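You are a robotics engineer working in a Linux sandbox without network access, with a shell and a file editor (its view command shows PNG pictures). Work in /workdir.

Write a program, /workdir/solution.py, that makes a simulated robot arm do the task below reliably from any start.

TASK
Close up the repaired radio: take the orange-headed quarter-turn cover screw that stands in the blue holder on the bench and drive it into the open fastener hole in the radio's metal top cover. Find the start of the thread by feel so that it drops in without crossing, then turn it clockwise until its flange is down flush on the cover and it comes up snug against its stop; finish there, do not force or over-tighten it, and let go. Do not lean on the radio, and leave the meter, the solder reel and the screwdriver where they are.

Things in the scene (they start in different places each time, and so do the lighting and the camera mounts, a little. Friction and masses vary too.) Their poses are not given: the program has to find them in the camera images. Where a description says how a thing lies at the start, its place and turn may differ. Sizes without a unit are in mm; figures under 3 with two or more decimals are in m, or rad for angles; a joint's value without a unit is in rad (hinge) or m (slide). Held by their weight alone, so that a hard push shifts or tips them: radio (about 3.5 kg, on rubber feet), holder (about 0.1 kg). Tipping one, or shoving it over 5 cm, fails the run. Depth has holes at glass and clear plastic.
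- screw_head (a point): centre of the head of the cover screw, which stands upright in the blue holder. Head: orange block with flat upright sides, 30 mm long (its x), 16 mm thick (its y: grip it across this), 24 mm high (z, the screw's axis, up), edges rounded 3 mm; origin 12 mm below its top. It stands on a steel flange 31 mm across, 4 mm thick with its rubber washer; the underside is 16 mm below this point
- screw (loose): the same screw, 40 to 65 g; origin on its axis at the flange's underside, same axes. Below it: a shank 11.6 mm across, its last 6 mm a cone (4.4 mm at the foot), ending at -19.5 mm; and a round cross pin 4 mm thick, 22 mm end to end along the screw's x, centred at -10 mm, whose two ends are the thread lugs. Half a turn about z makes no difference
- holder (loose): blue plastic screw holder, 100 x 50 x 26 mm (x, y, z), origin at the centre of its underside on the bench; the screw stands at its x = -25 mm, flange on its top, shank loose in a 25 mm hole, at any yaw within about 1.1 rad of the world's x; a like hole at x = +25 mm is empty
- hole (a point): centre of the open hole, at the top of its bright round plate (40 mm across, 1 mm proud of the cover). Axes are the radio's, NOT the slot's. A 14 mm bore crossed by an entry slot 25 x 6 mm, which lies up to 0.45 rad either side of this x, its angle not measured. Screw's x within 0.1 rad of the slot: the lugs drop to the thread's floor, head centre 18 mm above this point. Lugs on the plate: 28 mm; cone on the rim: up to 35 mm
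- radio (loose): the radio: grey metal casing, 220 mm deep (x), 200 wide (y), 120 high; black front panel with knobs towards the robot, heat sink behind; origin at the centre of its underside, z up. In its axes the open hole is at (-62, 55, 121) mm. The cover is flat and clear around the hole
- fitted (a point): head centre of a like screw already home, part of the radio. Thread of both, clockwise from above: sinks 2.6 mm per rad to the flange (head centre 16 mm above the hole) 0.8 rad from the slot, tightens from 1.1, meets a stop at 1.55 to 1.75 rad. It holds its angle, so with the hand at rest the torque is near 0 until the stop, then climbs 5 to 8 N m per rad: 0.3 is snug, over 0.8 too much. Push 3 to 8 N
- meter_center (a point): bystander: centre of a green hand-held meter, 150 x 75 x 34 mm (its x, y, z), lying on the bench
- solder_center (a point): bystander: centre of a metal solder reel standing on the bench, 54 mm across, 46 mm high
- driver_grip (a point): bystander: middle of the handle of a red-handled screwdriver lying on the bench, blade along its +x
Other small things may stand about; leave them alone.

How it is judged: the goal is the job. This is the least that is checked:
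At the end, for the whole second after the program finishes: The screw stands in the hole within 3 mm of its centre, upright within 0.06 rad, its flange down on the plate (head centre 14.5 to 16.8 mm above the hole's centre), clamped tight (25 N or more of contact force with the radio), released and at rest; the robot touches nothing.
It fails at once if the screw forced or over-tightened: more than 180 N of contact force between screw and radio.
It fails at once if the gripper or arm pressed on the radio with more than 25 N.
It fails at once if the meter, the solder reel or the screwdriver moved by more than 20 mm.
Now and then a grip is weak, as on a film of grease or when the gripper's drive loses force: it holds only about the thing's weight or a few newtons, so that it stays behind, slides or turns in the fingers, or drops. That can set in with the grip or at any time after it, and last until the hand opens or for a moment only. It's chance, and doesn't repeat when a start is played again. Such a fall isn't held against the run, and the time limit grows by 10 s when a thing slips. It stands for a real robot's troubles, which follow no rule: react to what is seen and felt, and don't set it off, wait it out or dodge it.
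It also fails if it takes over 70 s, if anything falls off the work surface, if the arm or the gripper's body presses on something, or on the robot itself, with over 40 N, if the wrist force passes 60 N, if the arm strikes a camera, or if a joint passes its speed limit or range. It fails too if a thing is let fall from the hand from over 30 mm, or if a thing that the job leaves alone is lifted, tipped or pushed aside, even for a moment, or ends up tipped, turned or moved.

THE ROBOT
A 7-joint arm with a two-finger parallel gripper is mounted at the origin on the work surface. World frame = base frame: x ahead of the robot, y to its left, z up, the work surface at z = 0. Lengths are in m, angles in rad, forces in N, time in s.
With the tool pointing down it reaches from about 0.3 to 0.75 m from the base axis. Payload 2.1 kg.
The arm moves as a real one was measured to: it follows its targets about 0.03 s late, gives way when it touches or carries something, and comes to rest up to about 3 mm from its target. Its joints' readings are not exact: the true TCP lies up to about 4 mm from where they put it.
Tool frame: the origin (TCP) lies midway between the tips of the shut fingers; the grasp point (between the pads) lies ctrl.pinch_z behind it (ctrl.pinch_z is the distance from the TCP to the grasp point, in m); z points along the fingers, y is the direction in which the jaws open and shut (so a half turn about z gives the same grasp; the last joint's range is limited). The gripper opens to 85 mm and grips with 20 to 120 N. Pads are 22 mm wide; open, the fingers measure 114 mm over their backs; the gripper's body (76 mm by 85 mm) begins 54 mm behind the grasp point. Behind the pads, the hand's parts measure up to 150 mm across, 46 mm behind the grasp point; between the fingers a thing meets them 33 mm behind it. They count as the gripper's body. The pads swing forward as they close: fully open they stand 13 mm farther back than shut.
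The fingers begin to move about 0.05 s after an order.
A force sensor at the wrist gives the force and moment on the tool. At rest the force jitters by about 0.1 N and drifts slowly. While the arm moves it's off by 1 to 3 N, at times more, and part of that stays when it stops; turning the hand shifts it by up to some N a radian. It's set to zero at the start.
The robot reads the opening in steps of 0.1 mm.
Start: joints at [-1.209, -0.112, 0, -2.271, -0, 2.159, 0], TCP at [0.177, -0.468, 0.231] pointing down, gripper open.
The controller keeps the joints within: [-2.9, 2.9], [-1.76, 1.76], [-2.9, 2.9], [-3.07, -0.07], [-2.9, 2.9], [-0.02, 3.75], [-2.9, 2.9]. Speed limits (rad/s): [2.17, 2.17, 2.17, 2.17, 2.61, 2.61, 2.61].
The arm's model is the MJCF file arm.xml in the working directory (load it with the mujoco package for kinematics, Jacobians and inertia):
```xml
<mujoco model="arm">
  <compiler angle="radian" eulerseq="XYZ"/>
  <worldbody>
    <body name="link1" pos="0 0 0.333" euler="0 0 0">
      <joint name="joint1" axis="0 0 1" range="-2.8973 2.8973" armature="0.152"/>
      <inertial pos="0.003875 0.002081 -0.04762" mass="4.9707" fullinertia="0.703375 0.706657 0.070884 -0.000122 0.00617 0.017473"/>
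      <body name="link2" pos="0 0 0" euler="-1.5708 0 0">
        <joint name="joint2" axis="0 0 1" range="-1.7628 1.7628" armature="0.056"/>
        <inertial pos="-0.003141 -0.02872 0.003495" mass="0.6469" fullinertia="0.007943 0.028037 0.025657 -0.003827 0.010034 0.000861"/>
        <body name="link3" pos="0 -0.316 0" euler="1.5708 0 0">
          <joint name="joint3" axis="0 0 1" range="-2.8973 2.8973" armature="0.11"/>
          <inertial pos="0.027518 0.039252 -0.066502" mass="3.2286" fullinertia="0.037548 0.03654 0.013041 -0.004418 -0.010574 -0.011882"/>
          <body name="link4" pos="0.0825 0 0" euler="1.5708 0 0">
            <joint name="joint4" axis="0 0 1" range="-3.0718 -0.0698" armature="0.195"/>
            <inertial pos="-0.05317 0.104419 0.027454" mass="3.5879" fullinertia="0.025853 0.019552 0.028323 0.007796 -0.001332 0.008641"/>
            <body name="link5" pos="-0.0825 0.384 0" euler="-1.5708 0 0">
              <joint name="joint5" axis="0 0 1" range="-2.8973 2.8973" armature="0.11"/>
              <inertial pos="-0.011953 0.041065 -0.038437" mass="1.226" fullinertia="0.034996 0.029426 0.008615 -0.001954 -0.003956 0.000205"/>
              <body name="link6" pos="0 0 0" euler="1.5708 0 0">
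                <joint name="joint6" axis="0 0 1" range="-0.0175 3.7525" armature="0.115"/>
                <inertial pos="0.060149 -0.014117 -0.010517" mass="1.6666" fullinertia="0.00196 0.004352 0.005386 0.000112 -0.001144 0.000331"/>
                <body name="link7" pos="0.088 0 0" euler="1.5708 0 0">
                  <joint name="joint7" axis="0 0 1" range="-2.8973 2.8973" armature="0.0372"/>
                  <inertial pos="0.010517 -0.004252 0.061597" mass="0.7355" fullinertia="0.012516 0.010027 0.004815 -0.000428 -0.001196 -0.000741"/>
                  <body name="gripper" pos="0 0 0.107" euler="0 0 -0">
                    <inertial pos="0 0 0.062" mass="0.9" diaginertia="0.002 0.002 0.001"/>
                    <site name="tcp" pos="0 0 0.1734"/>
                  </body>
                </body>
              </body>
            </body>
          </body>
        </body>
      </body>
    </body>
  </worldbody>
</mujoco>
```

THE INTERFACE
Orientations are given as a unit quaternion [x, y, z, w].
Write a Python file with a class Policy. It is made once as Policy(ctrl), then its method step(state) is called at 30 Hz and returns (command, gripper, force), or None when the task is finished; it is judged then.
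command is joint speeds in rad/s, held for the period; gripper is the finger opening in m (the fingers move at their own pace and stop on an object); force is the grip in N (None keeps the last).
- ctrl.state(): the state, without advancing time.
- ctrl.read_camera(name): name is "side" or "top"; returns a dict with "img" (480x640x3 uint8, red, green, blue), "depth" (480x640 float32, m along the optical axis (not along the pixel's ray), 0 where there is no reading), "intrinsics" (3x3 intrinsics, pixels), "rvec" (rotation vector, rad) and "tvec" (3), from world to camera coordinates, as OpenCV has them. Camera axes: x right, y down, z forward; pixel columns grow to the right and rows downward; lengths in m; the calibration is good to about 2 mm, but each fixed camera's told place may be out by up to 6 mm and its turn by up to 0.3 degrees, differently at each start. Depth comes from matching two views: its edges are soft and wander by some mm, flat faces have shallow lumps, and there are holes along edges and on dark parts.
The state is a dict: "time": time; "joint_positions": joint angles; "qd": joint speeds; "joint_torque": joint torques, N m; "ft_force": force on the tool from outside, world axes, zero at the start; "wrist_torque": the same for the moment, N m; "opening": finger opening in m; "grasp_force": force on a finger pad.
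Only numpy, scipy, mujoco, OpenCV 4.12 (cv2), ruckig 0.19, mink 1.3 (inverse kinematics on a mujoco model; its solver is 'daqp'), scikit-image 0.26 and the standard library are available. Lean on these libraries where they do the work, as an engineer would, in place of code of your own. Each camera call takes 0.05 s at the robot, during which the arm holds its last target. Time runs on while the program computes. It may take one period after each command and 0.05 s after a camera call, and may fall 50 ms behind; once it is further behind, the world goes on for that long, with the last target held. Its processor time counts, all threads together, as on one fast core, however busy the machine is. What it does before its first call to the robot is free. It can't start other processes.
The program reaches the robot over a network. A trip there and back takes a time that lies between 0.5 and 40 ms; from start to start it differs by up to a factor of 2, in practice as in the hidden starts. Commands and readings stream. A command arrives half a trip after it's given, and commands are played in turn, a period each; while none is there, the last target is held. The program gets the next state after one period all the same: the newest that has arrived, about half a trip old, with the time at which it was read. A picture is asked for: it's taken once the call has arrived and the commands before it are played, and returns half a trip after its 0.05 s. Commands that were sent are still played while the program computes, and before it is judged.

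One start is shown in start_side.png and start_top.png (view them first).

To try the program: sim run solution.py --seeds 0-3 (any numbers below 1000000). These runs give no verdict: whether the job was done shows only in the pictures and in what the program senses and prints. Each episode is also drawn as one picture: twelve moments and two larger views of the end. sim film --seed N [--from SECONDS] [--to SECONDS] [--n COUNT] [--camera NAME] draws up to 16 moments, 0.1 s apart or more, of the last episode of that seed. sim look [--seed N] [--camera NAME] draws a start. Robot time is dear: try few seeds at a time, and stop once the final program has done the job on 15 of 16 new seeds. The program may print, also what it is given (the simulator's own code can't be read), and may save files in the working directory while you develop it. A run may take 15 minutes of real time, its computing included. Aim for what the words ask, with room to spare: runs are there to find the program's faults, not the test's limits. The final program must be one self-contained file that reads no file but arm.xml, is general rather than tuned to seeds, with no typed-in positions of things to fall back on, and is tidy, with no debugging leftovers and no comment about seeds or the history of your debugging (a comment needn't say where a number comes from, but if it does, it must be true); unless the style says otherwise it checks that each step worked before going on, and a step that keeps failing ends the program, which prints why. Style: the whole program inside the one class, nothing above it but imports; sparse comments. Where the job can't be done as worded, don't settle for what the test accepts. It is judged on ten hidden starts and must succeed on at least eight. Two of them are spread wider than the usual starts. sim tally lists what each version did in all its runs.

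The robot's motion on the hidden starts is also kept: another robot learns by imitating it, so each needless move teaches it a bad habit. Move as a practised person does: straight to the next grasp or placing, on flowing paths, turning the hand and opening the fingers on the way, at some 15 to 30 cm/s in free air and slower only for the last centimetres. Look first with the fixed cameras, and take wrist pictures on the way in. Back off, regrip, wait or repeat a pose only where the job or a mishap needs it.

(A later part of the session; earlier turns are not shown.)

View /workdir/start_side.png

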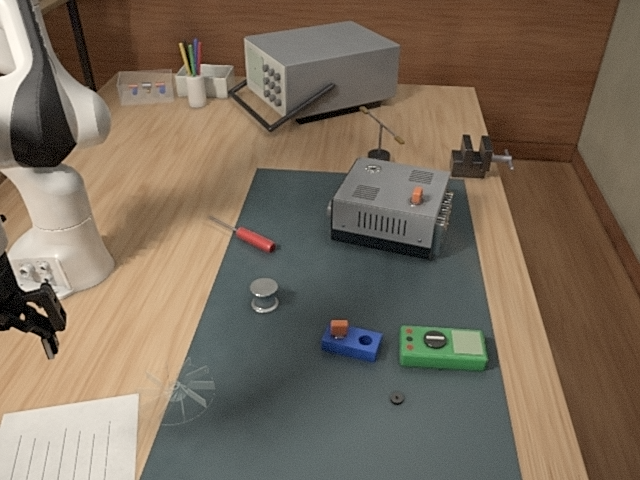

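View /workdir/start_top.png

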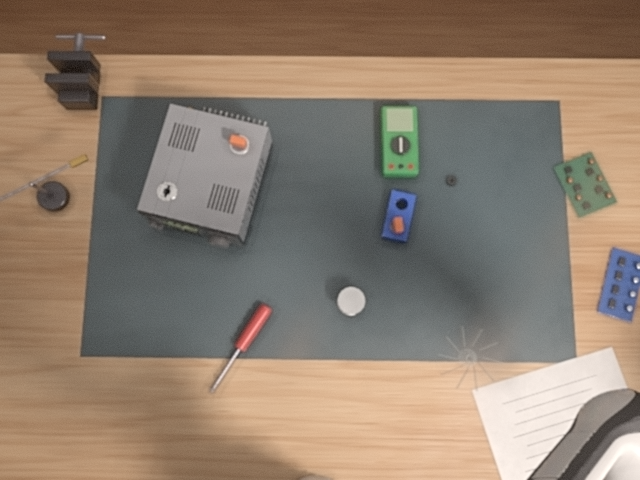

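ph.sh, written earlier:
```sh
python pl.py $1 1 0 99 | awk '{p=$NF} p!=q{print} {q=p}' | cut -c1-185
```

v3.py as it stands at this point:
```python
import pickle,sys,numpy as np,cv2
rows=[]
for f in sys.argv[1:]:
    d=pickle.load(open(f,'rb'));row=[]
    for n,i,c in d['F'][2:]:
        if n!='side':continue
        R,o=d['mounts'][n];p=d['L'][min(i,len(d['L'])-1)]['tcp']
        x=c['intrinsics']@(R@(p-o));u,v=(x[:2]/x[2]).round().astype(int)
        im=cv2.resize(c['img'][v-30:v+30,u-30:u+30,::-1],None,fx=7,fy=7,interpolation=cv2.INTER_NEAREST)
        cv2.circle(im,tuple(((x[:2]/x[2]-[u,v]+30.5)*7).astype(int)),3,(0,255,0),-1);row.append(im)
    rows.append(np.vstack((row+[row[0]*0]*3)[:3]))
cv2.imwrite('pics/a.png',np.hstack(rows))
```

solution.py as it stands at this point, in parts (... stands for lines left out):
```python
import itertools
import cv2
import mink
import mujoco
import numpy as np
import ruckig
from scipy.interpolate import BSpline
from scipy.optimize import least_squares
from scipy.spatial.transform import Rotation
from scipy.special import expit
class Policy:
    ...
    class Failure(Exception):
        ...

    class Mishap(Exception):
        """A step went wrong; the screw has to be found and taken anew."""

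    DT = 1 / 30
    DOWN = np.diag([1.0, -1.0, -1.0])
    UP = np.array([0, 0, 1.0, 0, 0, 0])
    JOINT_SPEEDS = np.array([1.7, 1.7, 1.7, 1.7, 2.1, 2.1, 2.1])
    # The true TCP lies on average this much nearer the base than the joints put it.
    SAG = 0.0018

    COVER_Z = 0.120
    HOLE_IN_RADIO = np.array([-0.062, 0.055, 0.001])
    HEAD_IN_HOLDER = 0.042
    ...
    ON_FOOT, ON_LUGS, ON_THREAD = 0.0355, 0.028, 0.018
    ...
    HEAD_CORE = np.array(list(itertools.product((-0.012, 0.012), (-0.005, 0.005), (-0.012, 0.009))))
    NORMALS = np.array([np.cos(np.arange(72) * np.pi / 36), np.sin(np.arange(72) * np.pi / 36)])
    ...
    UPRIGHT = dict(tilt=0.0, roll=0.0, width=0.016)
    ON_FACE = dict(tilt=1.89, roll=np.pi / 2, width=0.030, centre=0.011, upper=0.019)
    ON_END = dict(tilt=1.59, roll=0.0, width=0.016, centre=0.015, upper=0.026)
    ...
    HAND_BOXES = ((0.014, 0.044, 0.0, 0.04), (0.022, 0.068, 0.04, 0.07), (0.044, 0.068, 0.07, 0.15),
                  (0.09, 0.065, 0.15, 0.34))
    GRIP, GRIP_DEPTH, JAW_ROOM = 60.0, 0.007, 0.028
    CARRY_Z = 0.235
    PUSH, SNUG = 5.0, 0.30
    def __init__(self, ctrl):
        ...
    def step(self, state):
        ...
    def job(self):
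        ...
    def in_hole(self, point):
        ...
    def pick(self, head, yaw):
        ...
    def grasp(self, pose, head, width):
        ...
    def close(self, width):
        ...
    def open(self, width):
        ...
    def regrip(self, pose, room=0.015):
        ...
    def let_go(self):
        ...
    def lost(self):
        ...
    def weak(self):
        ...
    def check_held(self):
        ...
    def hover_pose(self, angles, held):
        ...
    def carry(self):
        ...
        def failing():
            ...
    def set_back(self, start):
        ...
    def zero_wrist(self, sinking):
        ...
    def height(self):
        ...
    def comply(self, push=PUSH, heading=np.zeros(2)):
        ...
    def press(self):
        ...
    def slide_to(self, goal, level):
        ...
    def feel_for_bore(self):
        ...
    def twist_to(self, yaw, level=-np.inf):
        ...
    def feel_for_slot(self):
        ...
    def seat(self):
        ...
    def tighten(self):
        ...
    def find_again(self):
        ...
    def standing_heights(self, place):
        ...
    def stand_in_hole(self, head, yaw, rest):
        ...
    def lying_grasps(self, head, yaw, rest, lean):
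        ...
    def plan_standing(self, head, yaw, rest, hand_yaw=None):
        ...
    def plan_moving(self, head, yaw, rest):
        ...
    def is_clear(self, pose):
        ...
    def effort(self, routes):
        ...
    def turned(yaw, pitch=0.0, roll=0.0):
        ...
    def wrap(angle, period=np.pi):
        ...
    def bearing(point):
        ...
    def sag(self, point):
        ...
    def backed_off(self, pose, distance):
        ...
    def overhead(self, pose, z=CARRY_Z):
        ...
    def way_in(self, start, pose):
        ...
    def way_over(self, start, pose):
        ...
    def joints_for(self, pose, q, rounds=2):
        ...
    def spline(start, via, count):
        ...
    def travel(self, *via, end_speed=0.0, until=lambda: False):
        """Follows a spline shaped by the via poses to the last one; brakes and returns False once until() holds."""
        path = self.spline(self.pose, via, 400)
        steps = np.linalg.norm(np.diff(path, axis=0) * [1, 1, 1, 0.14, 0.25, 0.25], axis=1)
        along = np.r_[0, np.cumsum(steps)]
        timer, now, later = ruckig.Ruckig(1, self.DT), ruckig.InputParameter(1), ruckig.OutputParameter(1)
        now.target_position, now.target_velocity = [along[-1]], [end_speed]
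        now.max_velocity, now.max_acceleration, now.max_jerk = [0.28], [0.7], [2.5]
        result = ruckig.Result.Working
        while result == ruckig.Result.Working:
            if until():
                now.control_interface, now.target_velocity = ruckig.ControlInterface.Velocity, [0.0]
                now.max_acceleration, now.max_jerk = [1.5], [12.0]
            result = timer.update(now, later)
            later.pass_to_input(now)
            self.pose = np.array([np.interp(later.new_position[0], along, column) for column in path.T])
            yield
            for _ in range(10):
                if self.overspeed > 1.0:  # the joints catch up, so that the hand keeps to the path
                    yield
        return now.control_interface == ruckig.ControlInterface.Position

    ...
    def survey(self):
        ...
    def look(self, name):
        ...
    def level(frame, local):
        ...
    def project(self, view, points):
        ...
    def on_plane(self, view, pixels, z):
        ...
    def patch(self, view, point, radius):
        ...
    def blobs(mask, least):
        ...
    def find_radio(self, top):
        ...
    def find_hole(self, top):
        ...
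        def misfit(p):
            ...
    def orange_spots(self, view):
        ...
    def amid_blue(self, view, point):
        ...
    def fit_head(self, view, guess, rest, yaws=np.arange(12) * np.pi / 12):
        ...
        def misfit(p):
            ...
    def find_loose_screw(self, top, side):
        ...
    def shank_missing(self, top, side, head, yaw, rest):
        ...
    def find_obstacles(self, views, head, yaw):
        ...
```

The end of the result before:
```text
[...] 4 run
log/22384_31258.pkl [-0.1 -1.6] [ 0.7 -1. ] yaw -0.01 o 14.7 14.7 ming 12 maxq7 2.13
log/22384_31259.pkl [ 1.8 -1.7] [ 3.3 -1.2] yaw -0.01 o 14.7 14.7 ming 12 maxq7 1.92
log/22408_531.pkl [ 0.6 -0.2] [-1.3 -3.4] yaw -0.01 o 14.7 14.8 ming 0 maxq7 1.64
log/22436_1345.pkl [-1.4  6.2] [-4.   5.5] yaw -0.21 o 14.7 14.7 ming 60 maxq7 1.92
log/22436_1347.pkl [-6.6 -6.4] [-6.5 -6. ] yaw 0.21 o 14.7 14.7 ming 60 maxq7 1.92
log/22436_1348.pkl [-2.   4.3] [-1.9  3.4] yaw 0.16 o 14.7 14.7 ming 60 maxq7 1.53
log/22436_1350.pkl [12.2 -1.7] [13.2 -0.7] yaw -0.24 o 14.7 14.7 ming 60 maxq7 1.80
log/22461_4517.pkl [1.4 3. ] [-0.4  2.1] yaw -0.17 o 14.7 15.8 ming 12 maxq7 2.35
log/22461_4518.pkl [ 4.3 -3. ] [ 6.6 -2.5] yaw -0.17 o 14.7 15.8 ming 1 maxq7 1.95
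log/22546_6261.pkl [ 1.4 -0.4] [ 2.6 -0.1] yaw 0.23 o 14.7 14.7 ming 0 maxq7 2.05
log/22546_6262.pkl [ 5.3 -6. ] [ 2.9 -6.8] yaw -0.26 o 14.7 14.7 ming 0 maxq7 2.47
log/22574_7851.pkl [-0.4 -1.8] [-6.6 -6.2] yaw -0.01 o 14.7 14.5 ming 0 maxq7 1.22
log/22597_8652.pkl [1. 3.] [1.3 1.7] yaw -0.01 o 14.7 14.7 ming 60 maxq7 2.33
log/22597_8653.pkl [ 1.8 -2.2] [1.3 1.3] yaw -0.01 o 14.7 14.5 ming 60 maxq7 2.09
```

```bash
cd /workdir; sed -i 's/\[1.7, 1.7, 1.7, 1.7, 2.1, 2.1, 2.1\]/[1.5, 1.5, 1.5, 1.5, 1.9, 1.9, 1.9]/; s/\[1, 1, 1, 0.14, 0.25, 0.25\]/[1, 1, 1, 0.16, 0.25, 0.25]/' solution.py; sed -n 1,350p solution.py; awk 'length>120' solution.py
```

```text
import itertools

import cv2
import mink
import mujoco
import numpy as np
import ruckig
from scipy.interpolate import BSpline
from scipy.optimize import least_squares
from scipy.spatial.transform import Rotation
from scipy.special import expit


class Policy:
    """Takes the cover screw from its holder, seats it by feel and turns it snug.

    The job is a generator that yields once per control period. It steers self.pose, the
    hand's target: x, y, z of the TCP, then yaw, pitch and roll from pointing straight down.
    """

    class Failure(Exception):
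        """The job cannot go on."""

    class Mishap(Exception):
        """A step went wrong; the screw has to be found and taken anew."""

    DT = 1 / 30
    DOWN = np.diag([1.0, -1.0, -1.0])
    UP = np.array([0, 0, 1.0, 0, 0, 0])
    JOINT_SPEEDS = np.array([1.5, 1.5, 1.5, 1.5, 1.9, 1.9, 1.9])
    # The true TCP lies on average this much nearer the base than the joints put it.
    SAG = 0.0018

    COVER_Z = 0.120
    HOLE_IN_RADIO = np.array([-0.062, 0.055, 0.001])
    HEAD_IN_HOLDER = 0.042
    # Heights of the head's centre above the hole.
    ON_FOOT, ON_LUGS, ON_THREAD = 0.0355, 0.028, 0.018
    # The head is this box grown by its 3 mm rounding, except at the flange.
    HEAD_CORE = np.array(list(itertools.product((-0.012, 0.012), (-0.005, 0.005), (-0.012, 0.009))))
    NORMALS = np.array([np.cos(np.arange(72) * np.pi / 36), np.sin(np.arange(72) * np.pi / 36)])
    # Ways to rest: tilt from upright, roll about the screw's axis, width to grip,
    # and heights of the head's centre and of its upper face above the support.
    UPRIGHT = dict(tilt=0.0, roll=0.0, width=0.016)
    ON_FACE = dict(tilt=1.89, roll=np.pi / 2, width=0.030, centre=0.011, upper=0.019)
    ON_END = dict(tilt=1.59, roll=0.0, width=0.016, centre=0.015, upper=0.026)
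    # Boxes around the hand: half sizes along tool x and y, and their span behind the TCP.
    HAND_BOXES = ((0.014, 0.044, 0.0, 0.04), (0.022, 0.068, 0.04, 0.07), (0.044, 0.068, 0.07, 0.15),
                  (0.09, 0.065, 0.15, 0.34))

    GRIP, GRIP_DEPTH, JAW_ROOM = 60.0, 0.007, 0.028
    CARRY_Z = 0.235
    PUSH, SNUG = 5.0, 0.30

    def __init__(self, ctrl):
        self.ctrl = ctrl
        model = mujoco.MjModel.from_xml_path("arm.xml")
        model.jnt_range[:] += [0.025, -0.025]
        self.arm = mink.Configuration(model)
        self.limits = [mink.ConfigurationLimit(model)]
        self.hand_task = mink.FrameTask("tcp", "site", position_cost=1.0, orientation_cost=0.3)
        self.elbow_task = mink.PostureTask(model, cost=[0, 0, 0.005, 0, 0, 0, 0])
        self.elbow_task.set_target(np.zeros(7))
        self.mounts, self.first_views = {}, {}
        self.q = self.pose = None
        self.opening = 0.085
        self.tare = np.zeros(4)
        self.program = self.job()

    def step(self, state):
        self.state = state
        self.arm.update(np.array(state["joint_positions"]))
        hand = self.arm.get_transform_frame_to_world("tcp", "site")
        self.tcp, self.axes = hand.translation() - self.sag(hand.translation()), hand.rotation().as_matrix()
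        self.wrench = np.r_[state["ft_force"], state["wrist_torque"][2]]
        self.force, self.torque = (self.wrench - self.tare)[:3], (self.wrench - self.tare)[3]
        if self.q is None:
            self.q = np.array(state["joint_positions"])
            self.pose = np.r_[self.tcp, Rotation.from_matrix(self.axes @ self.DOWN).as_euler("ZYX")]
        try:
            next(self.program)
        except StopIteration:
            return None
        except self.Failure as failure:
            print("Stopped:", failure)
            return None
        speed = (self.joints_for(self.pose, self.q) - self.q) / self.DT
        self.overspeed = (abs(speed) / self.JOINT_SPEEDS).max()
        speed /= max(1.0, self.overspeed)
        self.q = self.q + speed * self.DT
        return speed, self.opening, self.GRIP

    # ---- the job ----

    def job(self):
        self.out_of_view = self.pose.copy()
        head, yaw, rest = self.survey()
        for attempt in range(4):
            try:
                if attempt:
                    head, yaw, rest = yield from self.find_again()
                if rest is not self.UPRIGHT:
                    yield from self.stand_in_hole(head, yaw, rest)
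                    head, yaw = self.hole + [0, 0, self.ON_THREAD], self.slot
                yield from self.pick(head, yaw)
                if not self.in_hole(head):
                    yield from self.carry()
                yield from self.seat()
                yield from self.tighten()
                yield from self.let_go()
                return
            except self.Mishap as mishap:
                print("Mishap:", mishap)
                yield from self.let_go()
        raise self.Failure("the screw could not be driven home in four tries")

    def in_hole(self, point):
        return np.linalg.norm(point[:2] - self.hole[:2]) < 0.012

    def pick(self, head, yaw):
        """Grips the upright screw, with the hand turned so that the last joint has room for the thread."""
        # The last joint stands at about the bearing less the hand's yaw.
        middle = self.bearing(self.hole) + np.pi / 2 - 0.95
        self.entry = np.array([middle + self.wrap(self.slot - middle), 0, 0])
        if self.in_hole(head):
            yaw = self.entry[0] - 0.8 + self.wrap(yaw - self.entry[0] + 0.8)
        else:
            options = [a for a in yaw + np.pi * np.arange(-2, 3) if abs(self.bearing(head) - a) < 2.7]
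            yaw = min(options, key=lambda a: abs(a - self.pose[3]) + 1.1 * abs(a - self.entry[0]))
        self.last_stand = head
        yield from self.grasp(np.r_[head - [0, 0, self.GRIP_DEPTH], yaw, 0, 0], head, self.UPRIGHT["width"])

    def grasp(self, pose, head, width):
        self.opening = width + self.JAW_ROOM
        yield from self.travel(*self.way_in(self.pose, pose))
        if self.in_hole(head):
            yield from self.zero_wrist(0.0)
        yield from self.close(width)
        self.held = (head - self.tcp) @ self.axes * [1, 0, 1]

    def close(self, width):
        for _ in range(3):
            self.opening, gaps = 0.0, []
            while len(gaps) < 45 and not (len(gaps) > 5 and np.ptp(gaps[-3:]) < 0.0003):
                yield
                gaps.append(self.state["opening"])
            if abs(gaps[-1] - width) > 0.005:
                raise self.Mishap("the fingers did not close on the head")
            if not self.weak():
                self.width = gaps[-1]
                return
            print("The grip is weak: gripping again")
            yield from self.open(width + 0.010)
        raise self.Failure("the gripper does not build up its force")

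    def open(self, width):
        """Opens the fingers while taking the load off the arm."""
        self.opening = width
        unload = (self.tcp - self.pose[:3]) / 3
        for tick in range(30):
            if tick < 3:
                self.pose[:3] += unload
            elif self.state["opening"] > width - 0.005:
                return
            yield
        raise self.Failure("the fingers do not open")

    def regrip(self, pose, room=0.015):
        yield from self.open(self.width + room)
        yield from self.travel(pose)
        yield from self.close(self.width)

    def let_go(self):
        holding = not self.lost()
        if holding:
            yield from self.open(min(self.state["opening"] + 0.018, 0.085))
            self.opening = max(self.opening, self.UPRIGHT["width"] + self.JAW_ROOM)
        if holding or self.pose[2] < 0.10 or self.in_hole(self.pose):
            yield from self.travel(self.backed_off(self.pose, 0.06))

    def lost(self):
        return self.state["opening"] < 0.008

    def weak(self):
        return self.state["grasp_force"] < 0.4 * self.GRIP

    def check_held(self):
        if self.lost():
            raise self.Mishap("the screw slipped out of the fingers")

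    def hover_pose(self, angles, held):
        head = self.hole + [0, 0, self.ON_FOOT + 0.014]
        return np.r_[head - self.turned(*angles) @ self.DOWN @ held, angles]

    def carry(self):
        """Brings the screw over the hole; if the grip fails early on the way, sets it back and grips again."""
        start, self.tare = self.pose.copy(), self.wrench
        route = self.way_over(start, self.hover_pose(self.entry, self.held))

        def failing():
            return self.lost() or (self.weak() and np.linalg.norm((self.pose - start)[:2]) < 0.05)

        for _ in range(3):
            arrived = yield from self.travel(*route, end_speed=0.03, until=failing)
            self.check_held()
            if arrived:
                yield from self.zero_wrist(0.027)
                return
            print("The grip went weak: setting the screw back")
            yield from self.set_back(start)
            yield from self.regrip(start)
        raise self.Failure("the grip keeps failing")

    def set_back(self, start):
        near = start + 0.022 * self.UP
        if self.pose[2] > near[2]:
            yield from self.travel(np.r_[start[:2], self.pose[2], start[3:]], near, until=self.lost)
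        while self.pose[2] > start[2] and self.force[2] < 4.0:
            self.check_held()
            self.pose[2] -= 0.03 * self.DT
            yield

    def zero_wrist(self, sinking):
        readings = []
        for _ in range(9):
            self.pose[2] -= sinking * self.DT
            yield
            readings.append(self.wrench)
        self.tare = np.median(readings[3:], axis=0)

    # ---- by feel ----

    def height(self):
        """Height of the held head above the hole, unless it has slid in the fingers."""
        return (self.tcp + self.axes @ self.held - self.hole)[2]

    def comply(self, push=PUSH, heading=np.zeros(2)):
        """One period of pressing down while giving way sideways, except along heading."""
        self.check_held()
        down = 0.002 * (push - self.force[2]) + 0.010 * np.clip(2.0 - self.force[2], 0, 1)
        self.pose[2] -= np.clip(down, -0.03, 0.022) * self.DT
        side = self.force[:2] - heading * (heading @ self.force[:2])
        size = np.linalg.norm(side) + 1e-9
        self.pose[:2] += side / size * np.clip(0.0025 * (size - 1.3), 0, 0.015) * self.DT
        yield

    def press(self):
        """Lowers the screw until it rests on something."""
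        levels = []
        for _ in range(150):
            yield from self.comply()
            levels = levels + [self.height()] if self.force[2] > 2.5 else []
            needed = 3 if self.height() < self.ON_THREAD + 0.002 else 8
            if len(levels) >= needed and np.ptp(levels[-needed:]) < 0.0003:
                return
            if self.height() < self.ON_THREAD - 0.010:
                break
        raise self.Mishap("the screw met no support")

    def slide_to(self, goal, level):
        """Drags the tip towards goal; tells whether it "sank", met a "wall" or stayed "free"."""
        heading = goal - self.tcp[:2]
        heading /= np.linalg.norm(heading) + 1e-9
        for _ in range(90):
            if self.height() < level - 0.0016:
                self.pose[:2] -= heading * 0.0015
                return "sank"
            if self.force[:2] @ heading < -6.5:
                return "wall"
            if (goal - self.tcp[:2]) @ heading < 0.001:
                break
            self.pose[:2] += heading * 0.02 * self.DT
            yield from self.comply(4.0, heading)
        return "free"

    def feel_for_bore(self):
        """Sweeps the tip until it sinks. True if it turns out to be held in the bore already."""
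        level, start = self.height(), self.tcp[:2].copy()
        along, across = self.turned(self.slot)[:2, :2].T
        lanes = [(across, 0.0), (along, 0.0), (across, 0.015), (across, -0.015)]
        if level < self.ON_FOOT - 0.0015:
            lanes.insert(0, (along, 0.0))  # the cone has caught the slot, which leads to the bore
        for direction, offset in lanes:
            middle, reach = start + offset * along, 0.011 * direction
            walls = 0
            for goal in (middle + reach, middle - reach):
                outcome = yield from self.slide_to(goal, level)
                if outcome == "sank":
                    return False
                walls += outcome == "wall"
            if walls == 2 and direction is along:
                return True
            if not offset and (yield from self.slide_to(start, level)) == "sank":
                return False
        raise self.Mishap("the bore was not found")

    def twist_to(self, yaw, level=-np.inf):
        """Turns the pressed screw to yaw; tells whether it "sank", met a "wall" or stayed "free"."""
        while abs(yaw - self.pose[3]) > 1e-6:
            turn = np.clip(yaw - self.pose[3], -0.45 * self.DT, 0.45 * self.DT)
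            self.pose[3] += turn
            yield from self.comply()
            if self.height() < level - 0.0016:
                return "sank"
            if self.torque * np.sign(turn) < -0.15:
                self.pose[3] -= 3 * turn
                return "wall"
        return "free"

    def feel_for_slot(self):
        """Turns the lugs to and fro on the plate, backwards first, and takes where they drop as the entry."""
        level = self.height()
        for offset in (0.2, -0.25, 0.45, -0.5, 0.0):
            sense = np.sign(self.entry[0] + offset - self.pose[3])
            outcome = yield from self.twist_to(self.entry[0] + offset, level)
            if outcome == "sank":  # at the slot's edge: its middle lies a little farther on
                yield from self.twist_to(self.pose[3] + 0.09 * sense)
            if outcome != "free":
                self.entry[0] = self.pose[3]
                break
        return outcome

    def seat(self):
        """Gets the lugs down to the thread's floor. Feel overrules height, as the screw may have slid."""
        in_bore, lugs = False, None
        for _ in range(8):
            yield from self.press()
            if self.height() < self.ON_THREAD + 0.003 or lugs == "wall":
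                return
            if in_bore or (self.height() < self.ON_LUGS + 0.002 and lugs != "free"):
                lugs = yield from self.feel_for_slot()
                if in_bore and lugs == "free":
                    break
            else:
                in_bore, lugs = (yield from self.feel_for_bore()), None
        raise self.Mishap("the lugs did not drop into the slot")

    def tighten(self):
        """Turns clockwise until the torque stays snug with the hand at rest."""
        rate = 0.0
        for _ in range(300):
            turn = self.entry[0] - self.pose[3]
            if turn > 2.15:
                raise self.Mishap("the screw met no stop")
            if self.state["opening"] > self.width + 0.003:
                print("The head turned in the fingers: gripping again")
                rate, lag = 0.0, (self.state["opening"] - self.width) / 0.022 + 0.05
                yield from self.regrip(np.r_[self.tcp, self.pose[3] + lag, 0, 0])
            elif self.q[6] > 2.86:
                print("The last joint is at its end: gripping again half a turn back")
```

```bash
cd /workdir; python - <<'E'
s=open('/workdir/solution.py').read()
a="""        for _ in range(9):
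            self.pose[2] -= sinking"""
assert a in s
s=s.replace(a,"""        for _ in range(9):
            if self.force[2] > self.PUSH:  # touching already: the old zero has to do
                return
            self.pose[2] -= sinking""")
open('/workdir/solution.py','w').write(s)
E
cat > p_inj3.py <<'E'

_Q=Policy
class Policy(_Q):
    def grasp(s,pose,head,w):
        k=np.random.default_rng(os.getpid()).uniform(.006,.013);print('slide',k)
        yield from super().grasp(pose+k*s.UP,head,w)
        s.held[2]-=k
E
cat solution.py p_dev.py p_inj3.py > i5.py; sim run i5.py --seeds 61-63 | grep -v drawn; for f in $(ls -t log/*|head -3); do echo $f; sh ph.sh $f | tail -n +4| cut -c1-30,85-200; done
```

```text
seed 61: ran (15.17 s)
  peaks (forces smoothed over 0.04 s; joint_speed as a share of its limit): {'wrist_N': 6.52, 'joint_speed': 0.46}
  printed:
    log/22870_22396.pkl
    slide 0.011257201124408325
    Snug at 0.32 N m after 1.90 rad
seed 62: ran (13.25 s, 0.05 s of it while the program computed)
  peaks (forces smoothed over 0.04 s; joint_speed as a share of its limit): {'wrist_N': 6.09, 'joint_speed': 0.46}
  printed:
    log/22870_22394.pkl
    slide 0.008692715607558743
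    Snug at 0.32 N m after 1.92 rad
seed 63: ran (13.29 s, 0.05 s of it while the program computed)
  peaks (forces smoothed over 0.04 s; joint_speed as a share of its limit): {'wrist_N': 5.53, 'joint_speed': 0.46}
  printed:
    log/22870_22395.pkl
    slide 0.009301283157658049
    Snug at 0.32 N m after 1.89 rad
3 run
log/22870_22396.pkl
 5.85 [ 500.3  298.5  165.1] [ 0.8   -0.2   -0.7] Tz -0.02 o 13.9 g  60 carry/zero_wrist
 6.15 [ 499.8  298.7  157.2] [-0.6    0.4    0.7] Tz -0.03 o 13.9 g  60 seat/press/comply
 7.08 [ 499.1  299.7  144.3] [-1.6    0.4    4.3] Tz -0.01 o 13.9 g  61 seat/feel_for_slot/twist_to/comply
 9.58 [ 498.9  300.3  144.2] [0.6    0.3    4.2] Tz -0.20 o 13.9 g  61 seat/press/comply
 9.85 [ 499.0  300.2  144.2] [0.6    0.0    4.8] Tz -0.10 o 13.9 g  61 tighten/comply
12.72 [ 496.6  300.6  142.4] [-1.5   -0.4    4.9] Tz  0.34 o 13.9 g  61 let_go/open
12.92 [ 497.0  300.8  142.3] [ 0.9   -0.6    0.3] Tz  0.05 o 30.7 g   0 let_go/travel
13.85 [ 497.4  301.5  202.6] [ 0.7   -0.4    0.6] Tz  0.04 o 43.9 g   0 
log/22870_22395.pkl
 6.03 [ 511.3  293.5  164.8] [-0.0    0.3   -0.2] Tz -0.02 o 14.1 g  60 carry/zero_wrist
 6.33 [ 511.0  293.5  157.2] [ 0.4   -0.3   -0.0] Tz  0.00 o 14.1 g  60 seat/press/comply
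 7.33 [ 511.6  294.5  142.4] [-0.4    0.1    4.1] Tz -0.02 o 14.1 g  61 seat/feel_for_slot/twist_to/comply
 7.73 [ 511.6  294.4  142.4] [-0.4   -1.1    5.2] Tz -0.16 o 14.1 g  61 seat/press/comply
 8.00 [ 511.6  294.4  142.4] [0.2   -0.6    4.9] Tz -0.10 o 14.1 g  61 tighten/comply
10.83 [ 515.5  295.5  140.4] [0.6   -0.8    5.4] Tz  0.33 o 14.1 g  61 let_go/open
11.03 [ 515.8  295.5  139.9] [0.1   -0.2   -0.5] Tz -0.00 o 30.9 g   0 let_go/travel
11.97 [ 516.4  296.2  200.7] [ 0.2   -0.5   -0.1] Tz -0.00 o 43.9 g   0 
log/22870_22394.pkl
 5.81 [ 453.6  256.6  165.3] [0.5    0.2   -1.1] Tz  0.00 o 14.1 g  60 carry/zero_wrist
 6.11 [ 453.2  257.1  157.8] [-0.5    0.3   -0.8] Tz  0.00 o 14.1 g  60 seat/press/comply
 7.14 [ 453.9  257.4  141.6] [0.5   -1.4    4.5] Tz  0.00 o 14.1 g  61 seat/feel_for_slot/twist_to/comply
 7.61 [ 454.0  257.1  141.6] [ -0.6   -2.1    6.5] Tz -0.18 o 14.1 g  61 seat/press/comply
 7.88 [ 454.0  256.9  141.6] [-1.3   -0.4    4.9] Tz -0.14 o 14.1 g  61 tighten/comply
10.78 [ 454.6  256.4  139.7] [0.6   -0.6    5.4] Tz  0.33 o 14.1 g  61 let_go/open
10.97 [ 454.8  256.5  139.3] [0.3    0.3    0.2] Tz  0.02 o 28.6 g   0 let_go/travel
11.91 [ 455.6  257.1  200.0] [ 0.2   -0.2    0.0] Tz  0.01 o 43.9 g   0
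```

```bash
cd /workdir; sed -i 's/(0.2, -0.25, 0.45, -0.5, 0.0)/(0.27, -0.27, 0.5, -0.5, 0.0)/' solution.py; sim run solution.py --seeds 1000-1015
```

```text
seed 1000: ran (13.11 s)
  peaks (forces smoothed over 0.04 s; joint_speed as a share of its limit): {'wrist_N': 7.38, 'joint_speed': 0.46}
  printed:
    Snug at 0.34 N m after 1.74 rad
seed 1001: ran (13.46 s)
  peaks (forces smoothed over 0.04 s; joint_speed as a share of its limit): {'wrist_N': 7.4, 'joint_speed': 0.47}
  printed:
    Snug at 0.30 N m after 1.89 rad
seed 1002: ran (11.89 s)
  peaks (forces smoothed over 0.04 s; joint_speed as a share of its limit): {'wrist_N': 8.22, 'joint_speed': 0.46}
  printed:
    Snug at 0.31 N m after 1.72 rad
seed 1003: ran (13.48 s)
  peaks (forces smoothed over 0.04 s; joint_speed as a share of its limit): {'wrist_N': 5.08, 'joint_speed': 0.47}
  printed:
    The grip went weak: setting the screw back
    Snug at 0.33 N m after 1.73 rad
seed 1004: ran (12.47 s)
  peaks (forces smoothed over 0.04 s; joint_speed as a share of its limit): {'wrist_N': 5.06, 'joint_speed': 0.47}
  printed:
    Snug at 0.30 N m after 1.75 rad
seed 1005: ran (12.11 s)
  peaks (forces smoothed over 0.04 s; joint_speed as a share of its limit): {'wrist_N': 8.03, 'joint_speed': 0.47}
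  printed:
    Snug at 0.32 N m after 1.74 rad
seed 1006: ran (12.99 s)
  peaks (forces smoothed over 0.04 s; joint_speed as a share of its limit): {'wrist_N': 5.07, 'joint_speed': 0.47}
  printed:
    Snug at 0.33 N m after 1.75 rad
seed 1007: ran (12.7 s)
  peaks (forces smoothed over 0.04 s; joint_speed as a share of its limit): {'wrist_N': 5.66, 'joint_speed': 0.47}
  printed:
    Snug at 0.32 N m after 1.76 rad
seed 1008: ran (13.16 s)
  peaks (forces smoothed over 0.04 s; joint_speed as a share of its limit): {'wrist_N': 5.95, 'joint_speed': 0.46}
  printed:
    Snug at 0.30 N m after 1.75 rad
seed 1009: ran (12.44 s)
  peaks (forces smoothed over 0.04 s; joint_speed as a share of its limit): {'wrist_N': 7.42, 'joint_speed': 0.46}
  printed:
    Snug at 0.29 N m after 1.75 rad
seed 1010: ran (12.78 s)
  peaks (forces smoothed over 0.04 s; joint_speed as a share of its limit): {'wrist_N': 4.82, 'joint_speed': 0.47}
  printed:
    Snug at 0.30 N m after 1.72 rad
seed 1011: ran (12.31 s)
  peaks (forces smoothed over 0.04 s; joint_speed as a share of its limit): {'wrist_N': 6.97, 'joint_speed': 0.46}
  printed:
    Snug at 0.27 N m after 1.76 rad
seed 1012: ran (12.31 s)
  peaks (forces smoothed over 0.04 s; joint_speed as a share of its limit): {'wrist_N': 6.94, 'joint_speed': 0.46}
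  printed:
    Snug at 0.31 N m after 1.74 rad
seed 1013: ran (21.56 s)
  peaks (forces smoothed over 0.04 s; joint_speed as a share of its limit): {'wrist_N': 7.49, 'joint_speed': 0.46}
  printed:
    Mishap: the screw jammed before its stop
    Snug at 0.33 N m after 1.71 rad
seed 1014: ran (12.18 s)
  peaks (forces smoothed over 0.04 s; joint_speed as a share of its limit): {'wrist_N': 5.09, 'joint_speed': 0.46}
  printed:
    Snug at 0.32 N m after 1.74 rad
seed 1015: ran (13.87 s)
  peaks (forces smoothed over 0.04 s; joint_speed as a share of its limit): {'wrist_N': 6.31, 'joint_speed': 0.46}
  printed:
    Snug at 0.33 N m after 1.74 rad
seed 1000 drawn, picture: /workdir/pics/film_86_1000.png
seed 1001 drawn, picture: /workdir/pics/film_86_1001.png
seed 1002 drawn, picture: /workdir/pics/film_86_1002.png
seed 1003 drawn, picture: /workdir/pics/film_86_1003.png
seed 1004 drawn, picture: /workdir/pics/film_86_1004.png
seed 1005 drawn, picture: /workdir/pics/film_86_1005.png
seed 1006 drawn, picture: /workdir/pics/film_86_1006.png
seed 1007 drawn, picture: /workdir/pics/film_86_1007.png
seed 1008 drawn, picture: /workdir/pics/film_86_1008.png
seed 1009 drawn, picture: /workdir/pics/film_86_1009.png
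seed 1010 drawn, picture: /workdir/pics/film_86_1010.png
seed 1011 drawn, picture: /workdir/pics/film_86_1011.png
seed 1012 drawn, picture: /workdir/pics/film_86_1012.png
seed 1013 drawn, picture: /workdir/pics/film_86_1013.png
seed 1014 drawn, picture: /workdir/pics/film_86_1014.png
seed 1015 drawn, picture: /workdir/pics/film_86_1015.png
16 run
```

```bash
cd /workdir; python - <<'E'
import cv2,numpy as np
T=[]
for s in range(1000,1016):
    im=cv2.imread(f'pics/film_86_{s}.png');a=cv2.resize(im[675+70:675+380,600+170:600+520],(480,425),interpolation=cv2.INTER_CUBIC)
    cv2.putText(a,str(s),(5,20),0,.7,(0,255,255),2);T.append(a)
cv2.imwrite('pics/a.png',np.vstack([np.hstack(T[i:i+4]) for i in range(0,16,4)]))
E
sim film --seed 1013 --from 5.5 --to 20 --n 16; sim tally | tail -15
```

View /workdir/pics/a.png

```text
picture: /workdir/pics/part_0_1013.png
versions 1-5: 39 runs
version 6, i1.py: 2 runs, on seeds 40-41; peak wrist force 6 N, highest fall 0 mm, largest shift of a thing to be left alone 1 mm
version 7, i2.py: 1 runs, on seeds 42; peak wrist force 7 N, highest fall 0 mm, largest shift of a thing to be left alone 0 mm
version 8, i3.py: 4 runs, on seeds 43-46; peak wrist force 9 N, highest fall 0 mm, largest shift of a thing to be left alone 2 mm
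version 9, i4.py: 2 runs, on seeds 47-48; peak wrist force 7 N, highest fall 0 mm, largest shift of a thing to be left alone 0 mm
version 10, i1.py: 2 runs, on seeds 50-51; peak wrist force 7 N, highest fall 0 mm, largest shift of a thing to be left alone 1 mm
version 11, i2.py: 1 runs, on seeds 52; peak wrist force 7 N, highest fall 0 mm, largest shift of a thing to be left alone 3 mm
version 12, i3.py: 2 runs, on seeds 53-54; peak wrist force 8 N, highest fall 0 mm, largest shift of a thing to be left alone 5 mm
version 13, inj.py: 5 runs, on seeds 55-59; peak wrist force 3 N, highest fall 120 mm, largest shift of a thing to be left alone 1 mm
version 14, inj.py: 5 runs, on seeds 55-59; peak wrist force 9 N, highest fall 100 mm, largest shift of a thing to be left alone 14 mm
version 15, inj.py: 4 runs, on seeds 55-56,59-60; peak wrist force 11 N, highest fall 110 mm, largest shift of a thing to be left alone 14 mm
version 16, i5.py: 3 runs, on seeds 61-63; peak wrist force 6 N, highest fall 0 mm, largest shift of a thing to be left alone 0 mm
version 17, solution.py as it stands: 16 runs, on seeds 1000-1015; peak wrist force 8 N, highest fall 0 mm, largest shift of a thing to be left alone 3 mm
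```

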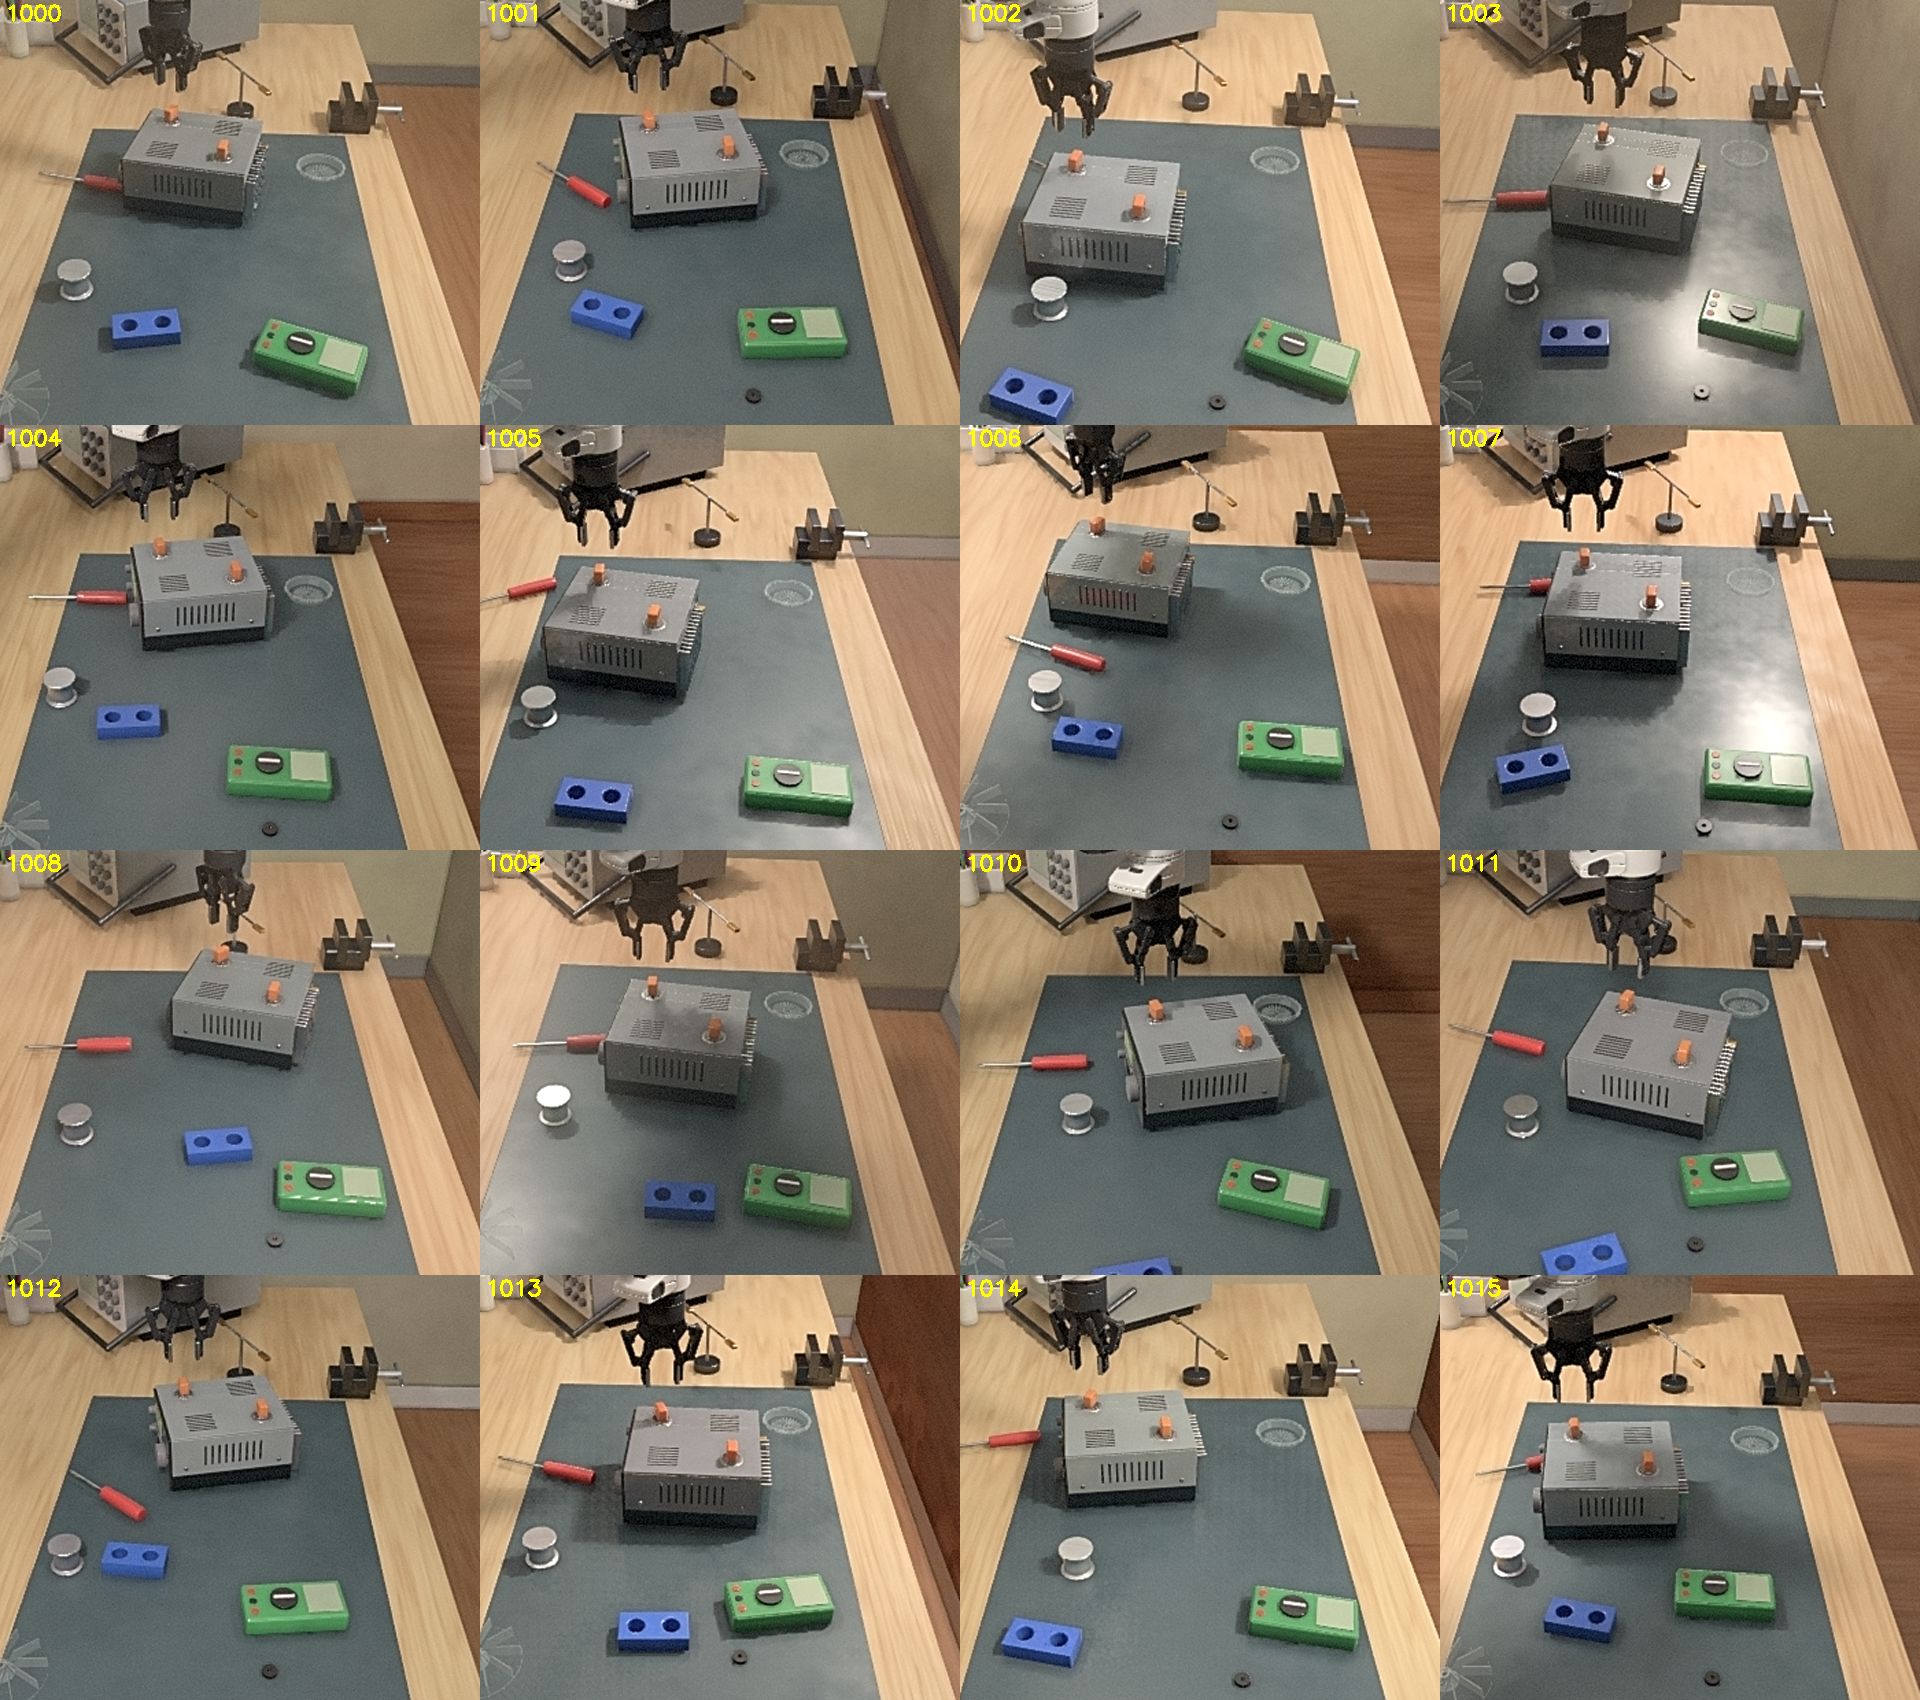

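```bash
cd /workdir; cat solution.py p_dev.py > dev.py; sim run dev.py --seeds 1013,1001 | grep -v drawn; for f in $(ls -t log/*|head -2); do echo $f; sh ph.sh $f | tail -n +4; done
```

View /workdir/pics/part_0_1013.png

```text
seed 1013: ran (14.13 s)
  peaks (forces smoothed over 0.04 s; joint_speed as a share of its limit): {'wrist_N': 7.73, 'joint_speed': 0.46}
  printed:
    log/23015_5979.pkl
    Snug at 0.32 N m after 1.69 rad
seed 1001: ran (12.46 s)
  peaks (forces smoothed over 0.04 s; joint_speed as a share of its limit): {'wrist_N': 7.64, 'joint_speed': 0.47}
  printed:
    log/23015_5981.pkl
    Snug at 0.31 N m after 1.73 rad
2 run
log/23015_5979.pkl
 5.76 [ 534.3  150.0  165.0] [  -0.6    1.0   -1.7]  0.384  0.001|0.001 -0.000 F [   0.3   -0.4   -1.6] Tz -0.00 o 15.0 g  57 carry/zero_wrist
 6.06 [ 533.9  150.1  157.9] [  -0.2    0.9   -2.5]  0.384  0.001|0.001 -0.001 F [  -0.2    0.7   -0.3] Tz  0.00 o 15.0 g  57 seat/press/comply
 6.66 [ 534.3  150.6  150.2] [  -0.9    1.0   -2.6]  0.384  0.001|-0.001 -0.001 F [  -1.4   -0.1    4.0] Tz  0.00 o 15.0 g  58 seat/feel_for_bore/slide_to/comply
 8.29 [ 534.9  145.0  148.5] [  -0.2    0.1   -2.9]  0.382  0.003|-0.001 0.001 F [  -0.7    0.8   -1.3] Tz  0.01 o 15.0 g  57 seat/press/comply
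 9.12 [ 532.6  144.5  132.8] [   0.2    0.0   -2.0]  0.385 -0.005|0.003 0.002 F [  -3.8   -1.2    4.5] Tz  0.00 o 15.0 g  58 tighten/comply
11.66 [ 534.9  150.1  130.8] [  -1.6   -0.3   -2.3] -1.306 -0.001|0.002 0.009 F [   1.4    0.7    4.9] Tz  0.32 o 14.7 g  58 let_go/open
11.86 [ 534.4  150.3  130.3] [   0.5   -0.2    0.5] -1.308  0.001|0.002 0.002 F [  -0.5    0.8   -0.5] Tz  0.02 o 29.2 g   0 let_go/travel
12.79 [ 535.7  150.6  190.9] [  -0.8   -0.4   -0.2] -1.308  0.001|0.003 0.002 F [  -0.2    1.0   -0.8] Tz  0.01 o 43.9 g   0 
log/23015_5981.pkl
 5.79 [ 481.7  222.0  165.3] [  -0.3    0.7   -2.1]  0.437  0.001|0.001 0.001 F [  -0.3   -1.0   -0.9] Tz  0.01 o 14.7 g  60 carry/zero_wrist
 6.09 [ 481.6  222.0  157.5] [  -0.2    0.6   -2.3]  0.437  0.001|0.001 0.001 F [   0.1   -0.8   -0.5] Tz  0.02 o 14.7 g  60 seat/press/comply
 7.56 [ 480.7  224.9  133.1] [  -0.2   -0.8   -2.1]  0.439 -0.006|-0.000 0.001 F [  -1.6    1.2    4.4] Tz -0.03 o 14.7 g  60 tighten/comply
 9.99 [ 480.8  225.0  131.2] [  -0.9   -0.2   -1.2] -1.290 -0.003|0.002 0.001 F [  -0.7   -0.6    5.0] Tz  0.31 o 14.7 g  60 let_go/open
10.19 [ 480.9  224.9  131.0] [  -0.0    0.1    0.2] -1.294  0.001|0.002 0.000 F [   0.5    0.1    0.3] Tz -0.00 o 30.4 g   0 let_go/travel
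11.12 [ 481.6  225.5  191.4] [  -0.8   -0.5   -0.2] -1.294  0.001|0.003 0.002 F [   0.3    0.0    0.3] Tz -0.01 o 43.9 g   0
```

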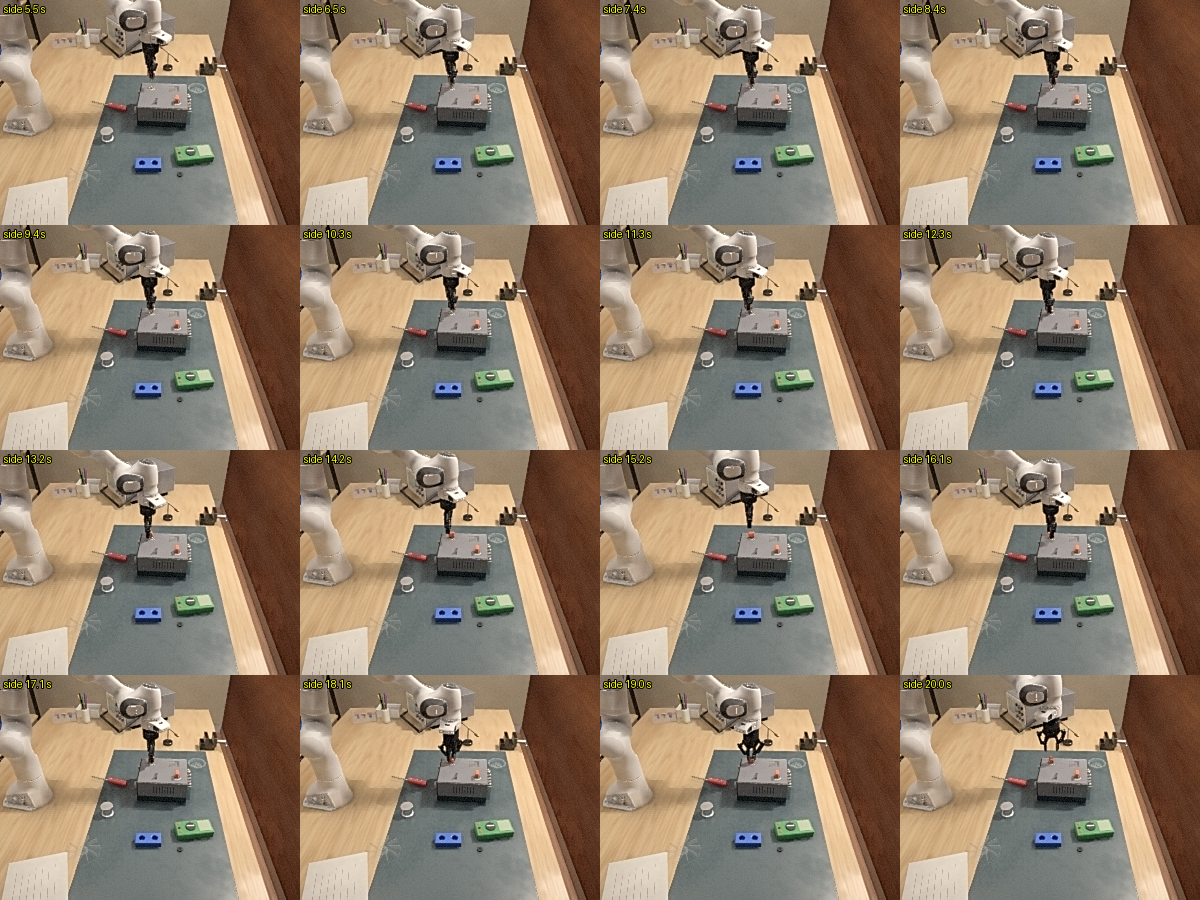

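```bash
cd /workdir; rm -rf cap.py dev.py inj.py i[1-5].py p_*.py t.py t[2-4].py v.py v[2-5].py pl.py err.py ph.sh data log __pycache__; ls; sim tally | tail -3; wc -l solution.py
```

```text
arm.xml
pics
solution.py
start_side.png
start_top.png
version 16, i5.py: 3 runs, on seeds 61-63; peak wrist force 6 N, highest fall 0 mm, largest shift of a thing to be left alone 0 mm
version 17, solution.py as it stands: 16 runs, on seeds 1000-1015; peak wrist force 8 N, highest fall 0 mm, largest shift of a thing to be left alone 3 mm
version 18, dev.py: 2 runs, on seeds 1001,1013; peak wrist force 8 N, highest fall 0 mm, largest shift of a thing to be left alone 2 mm
725 solution.py
```

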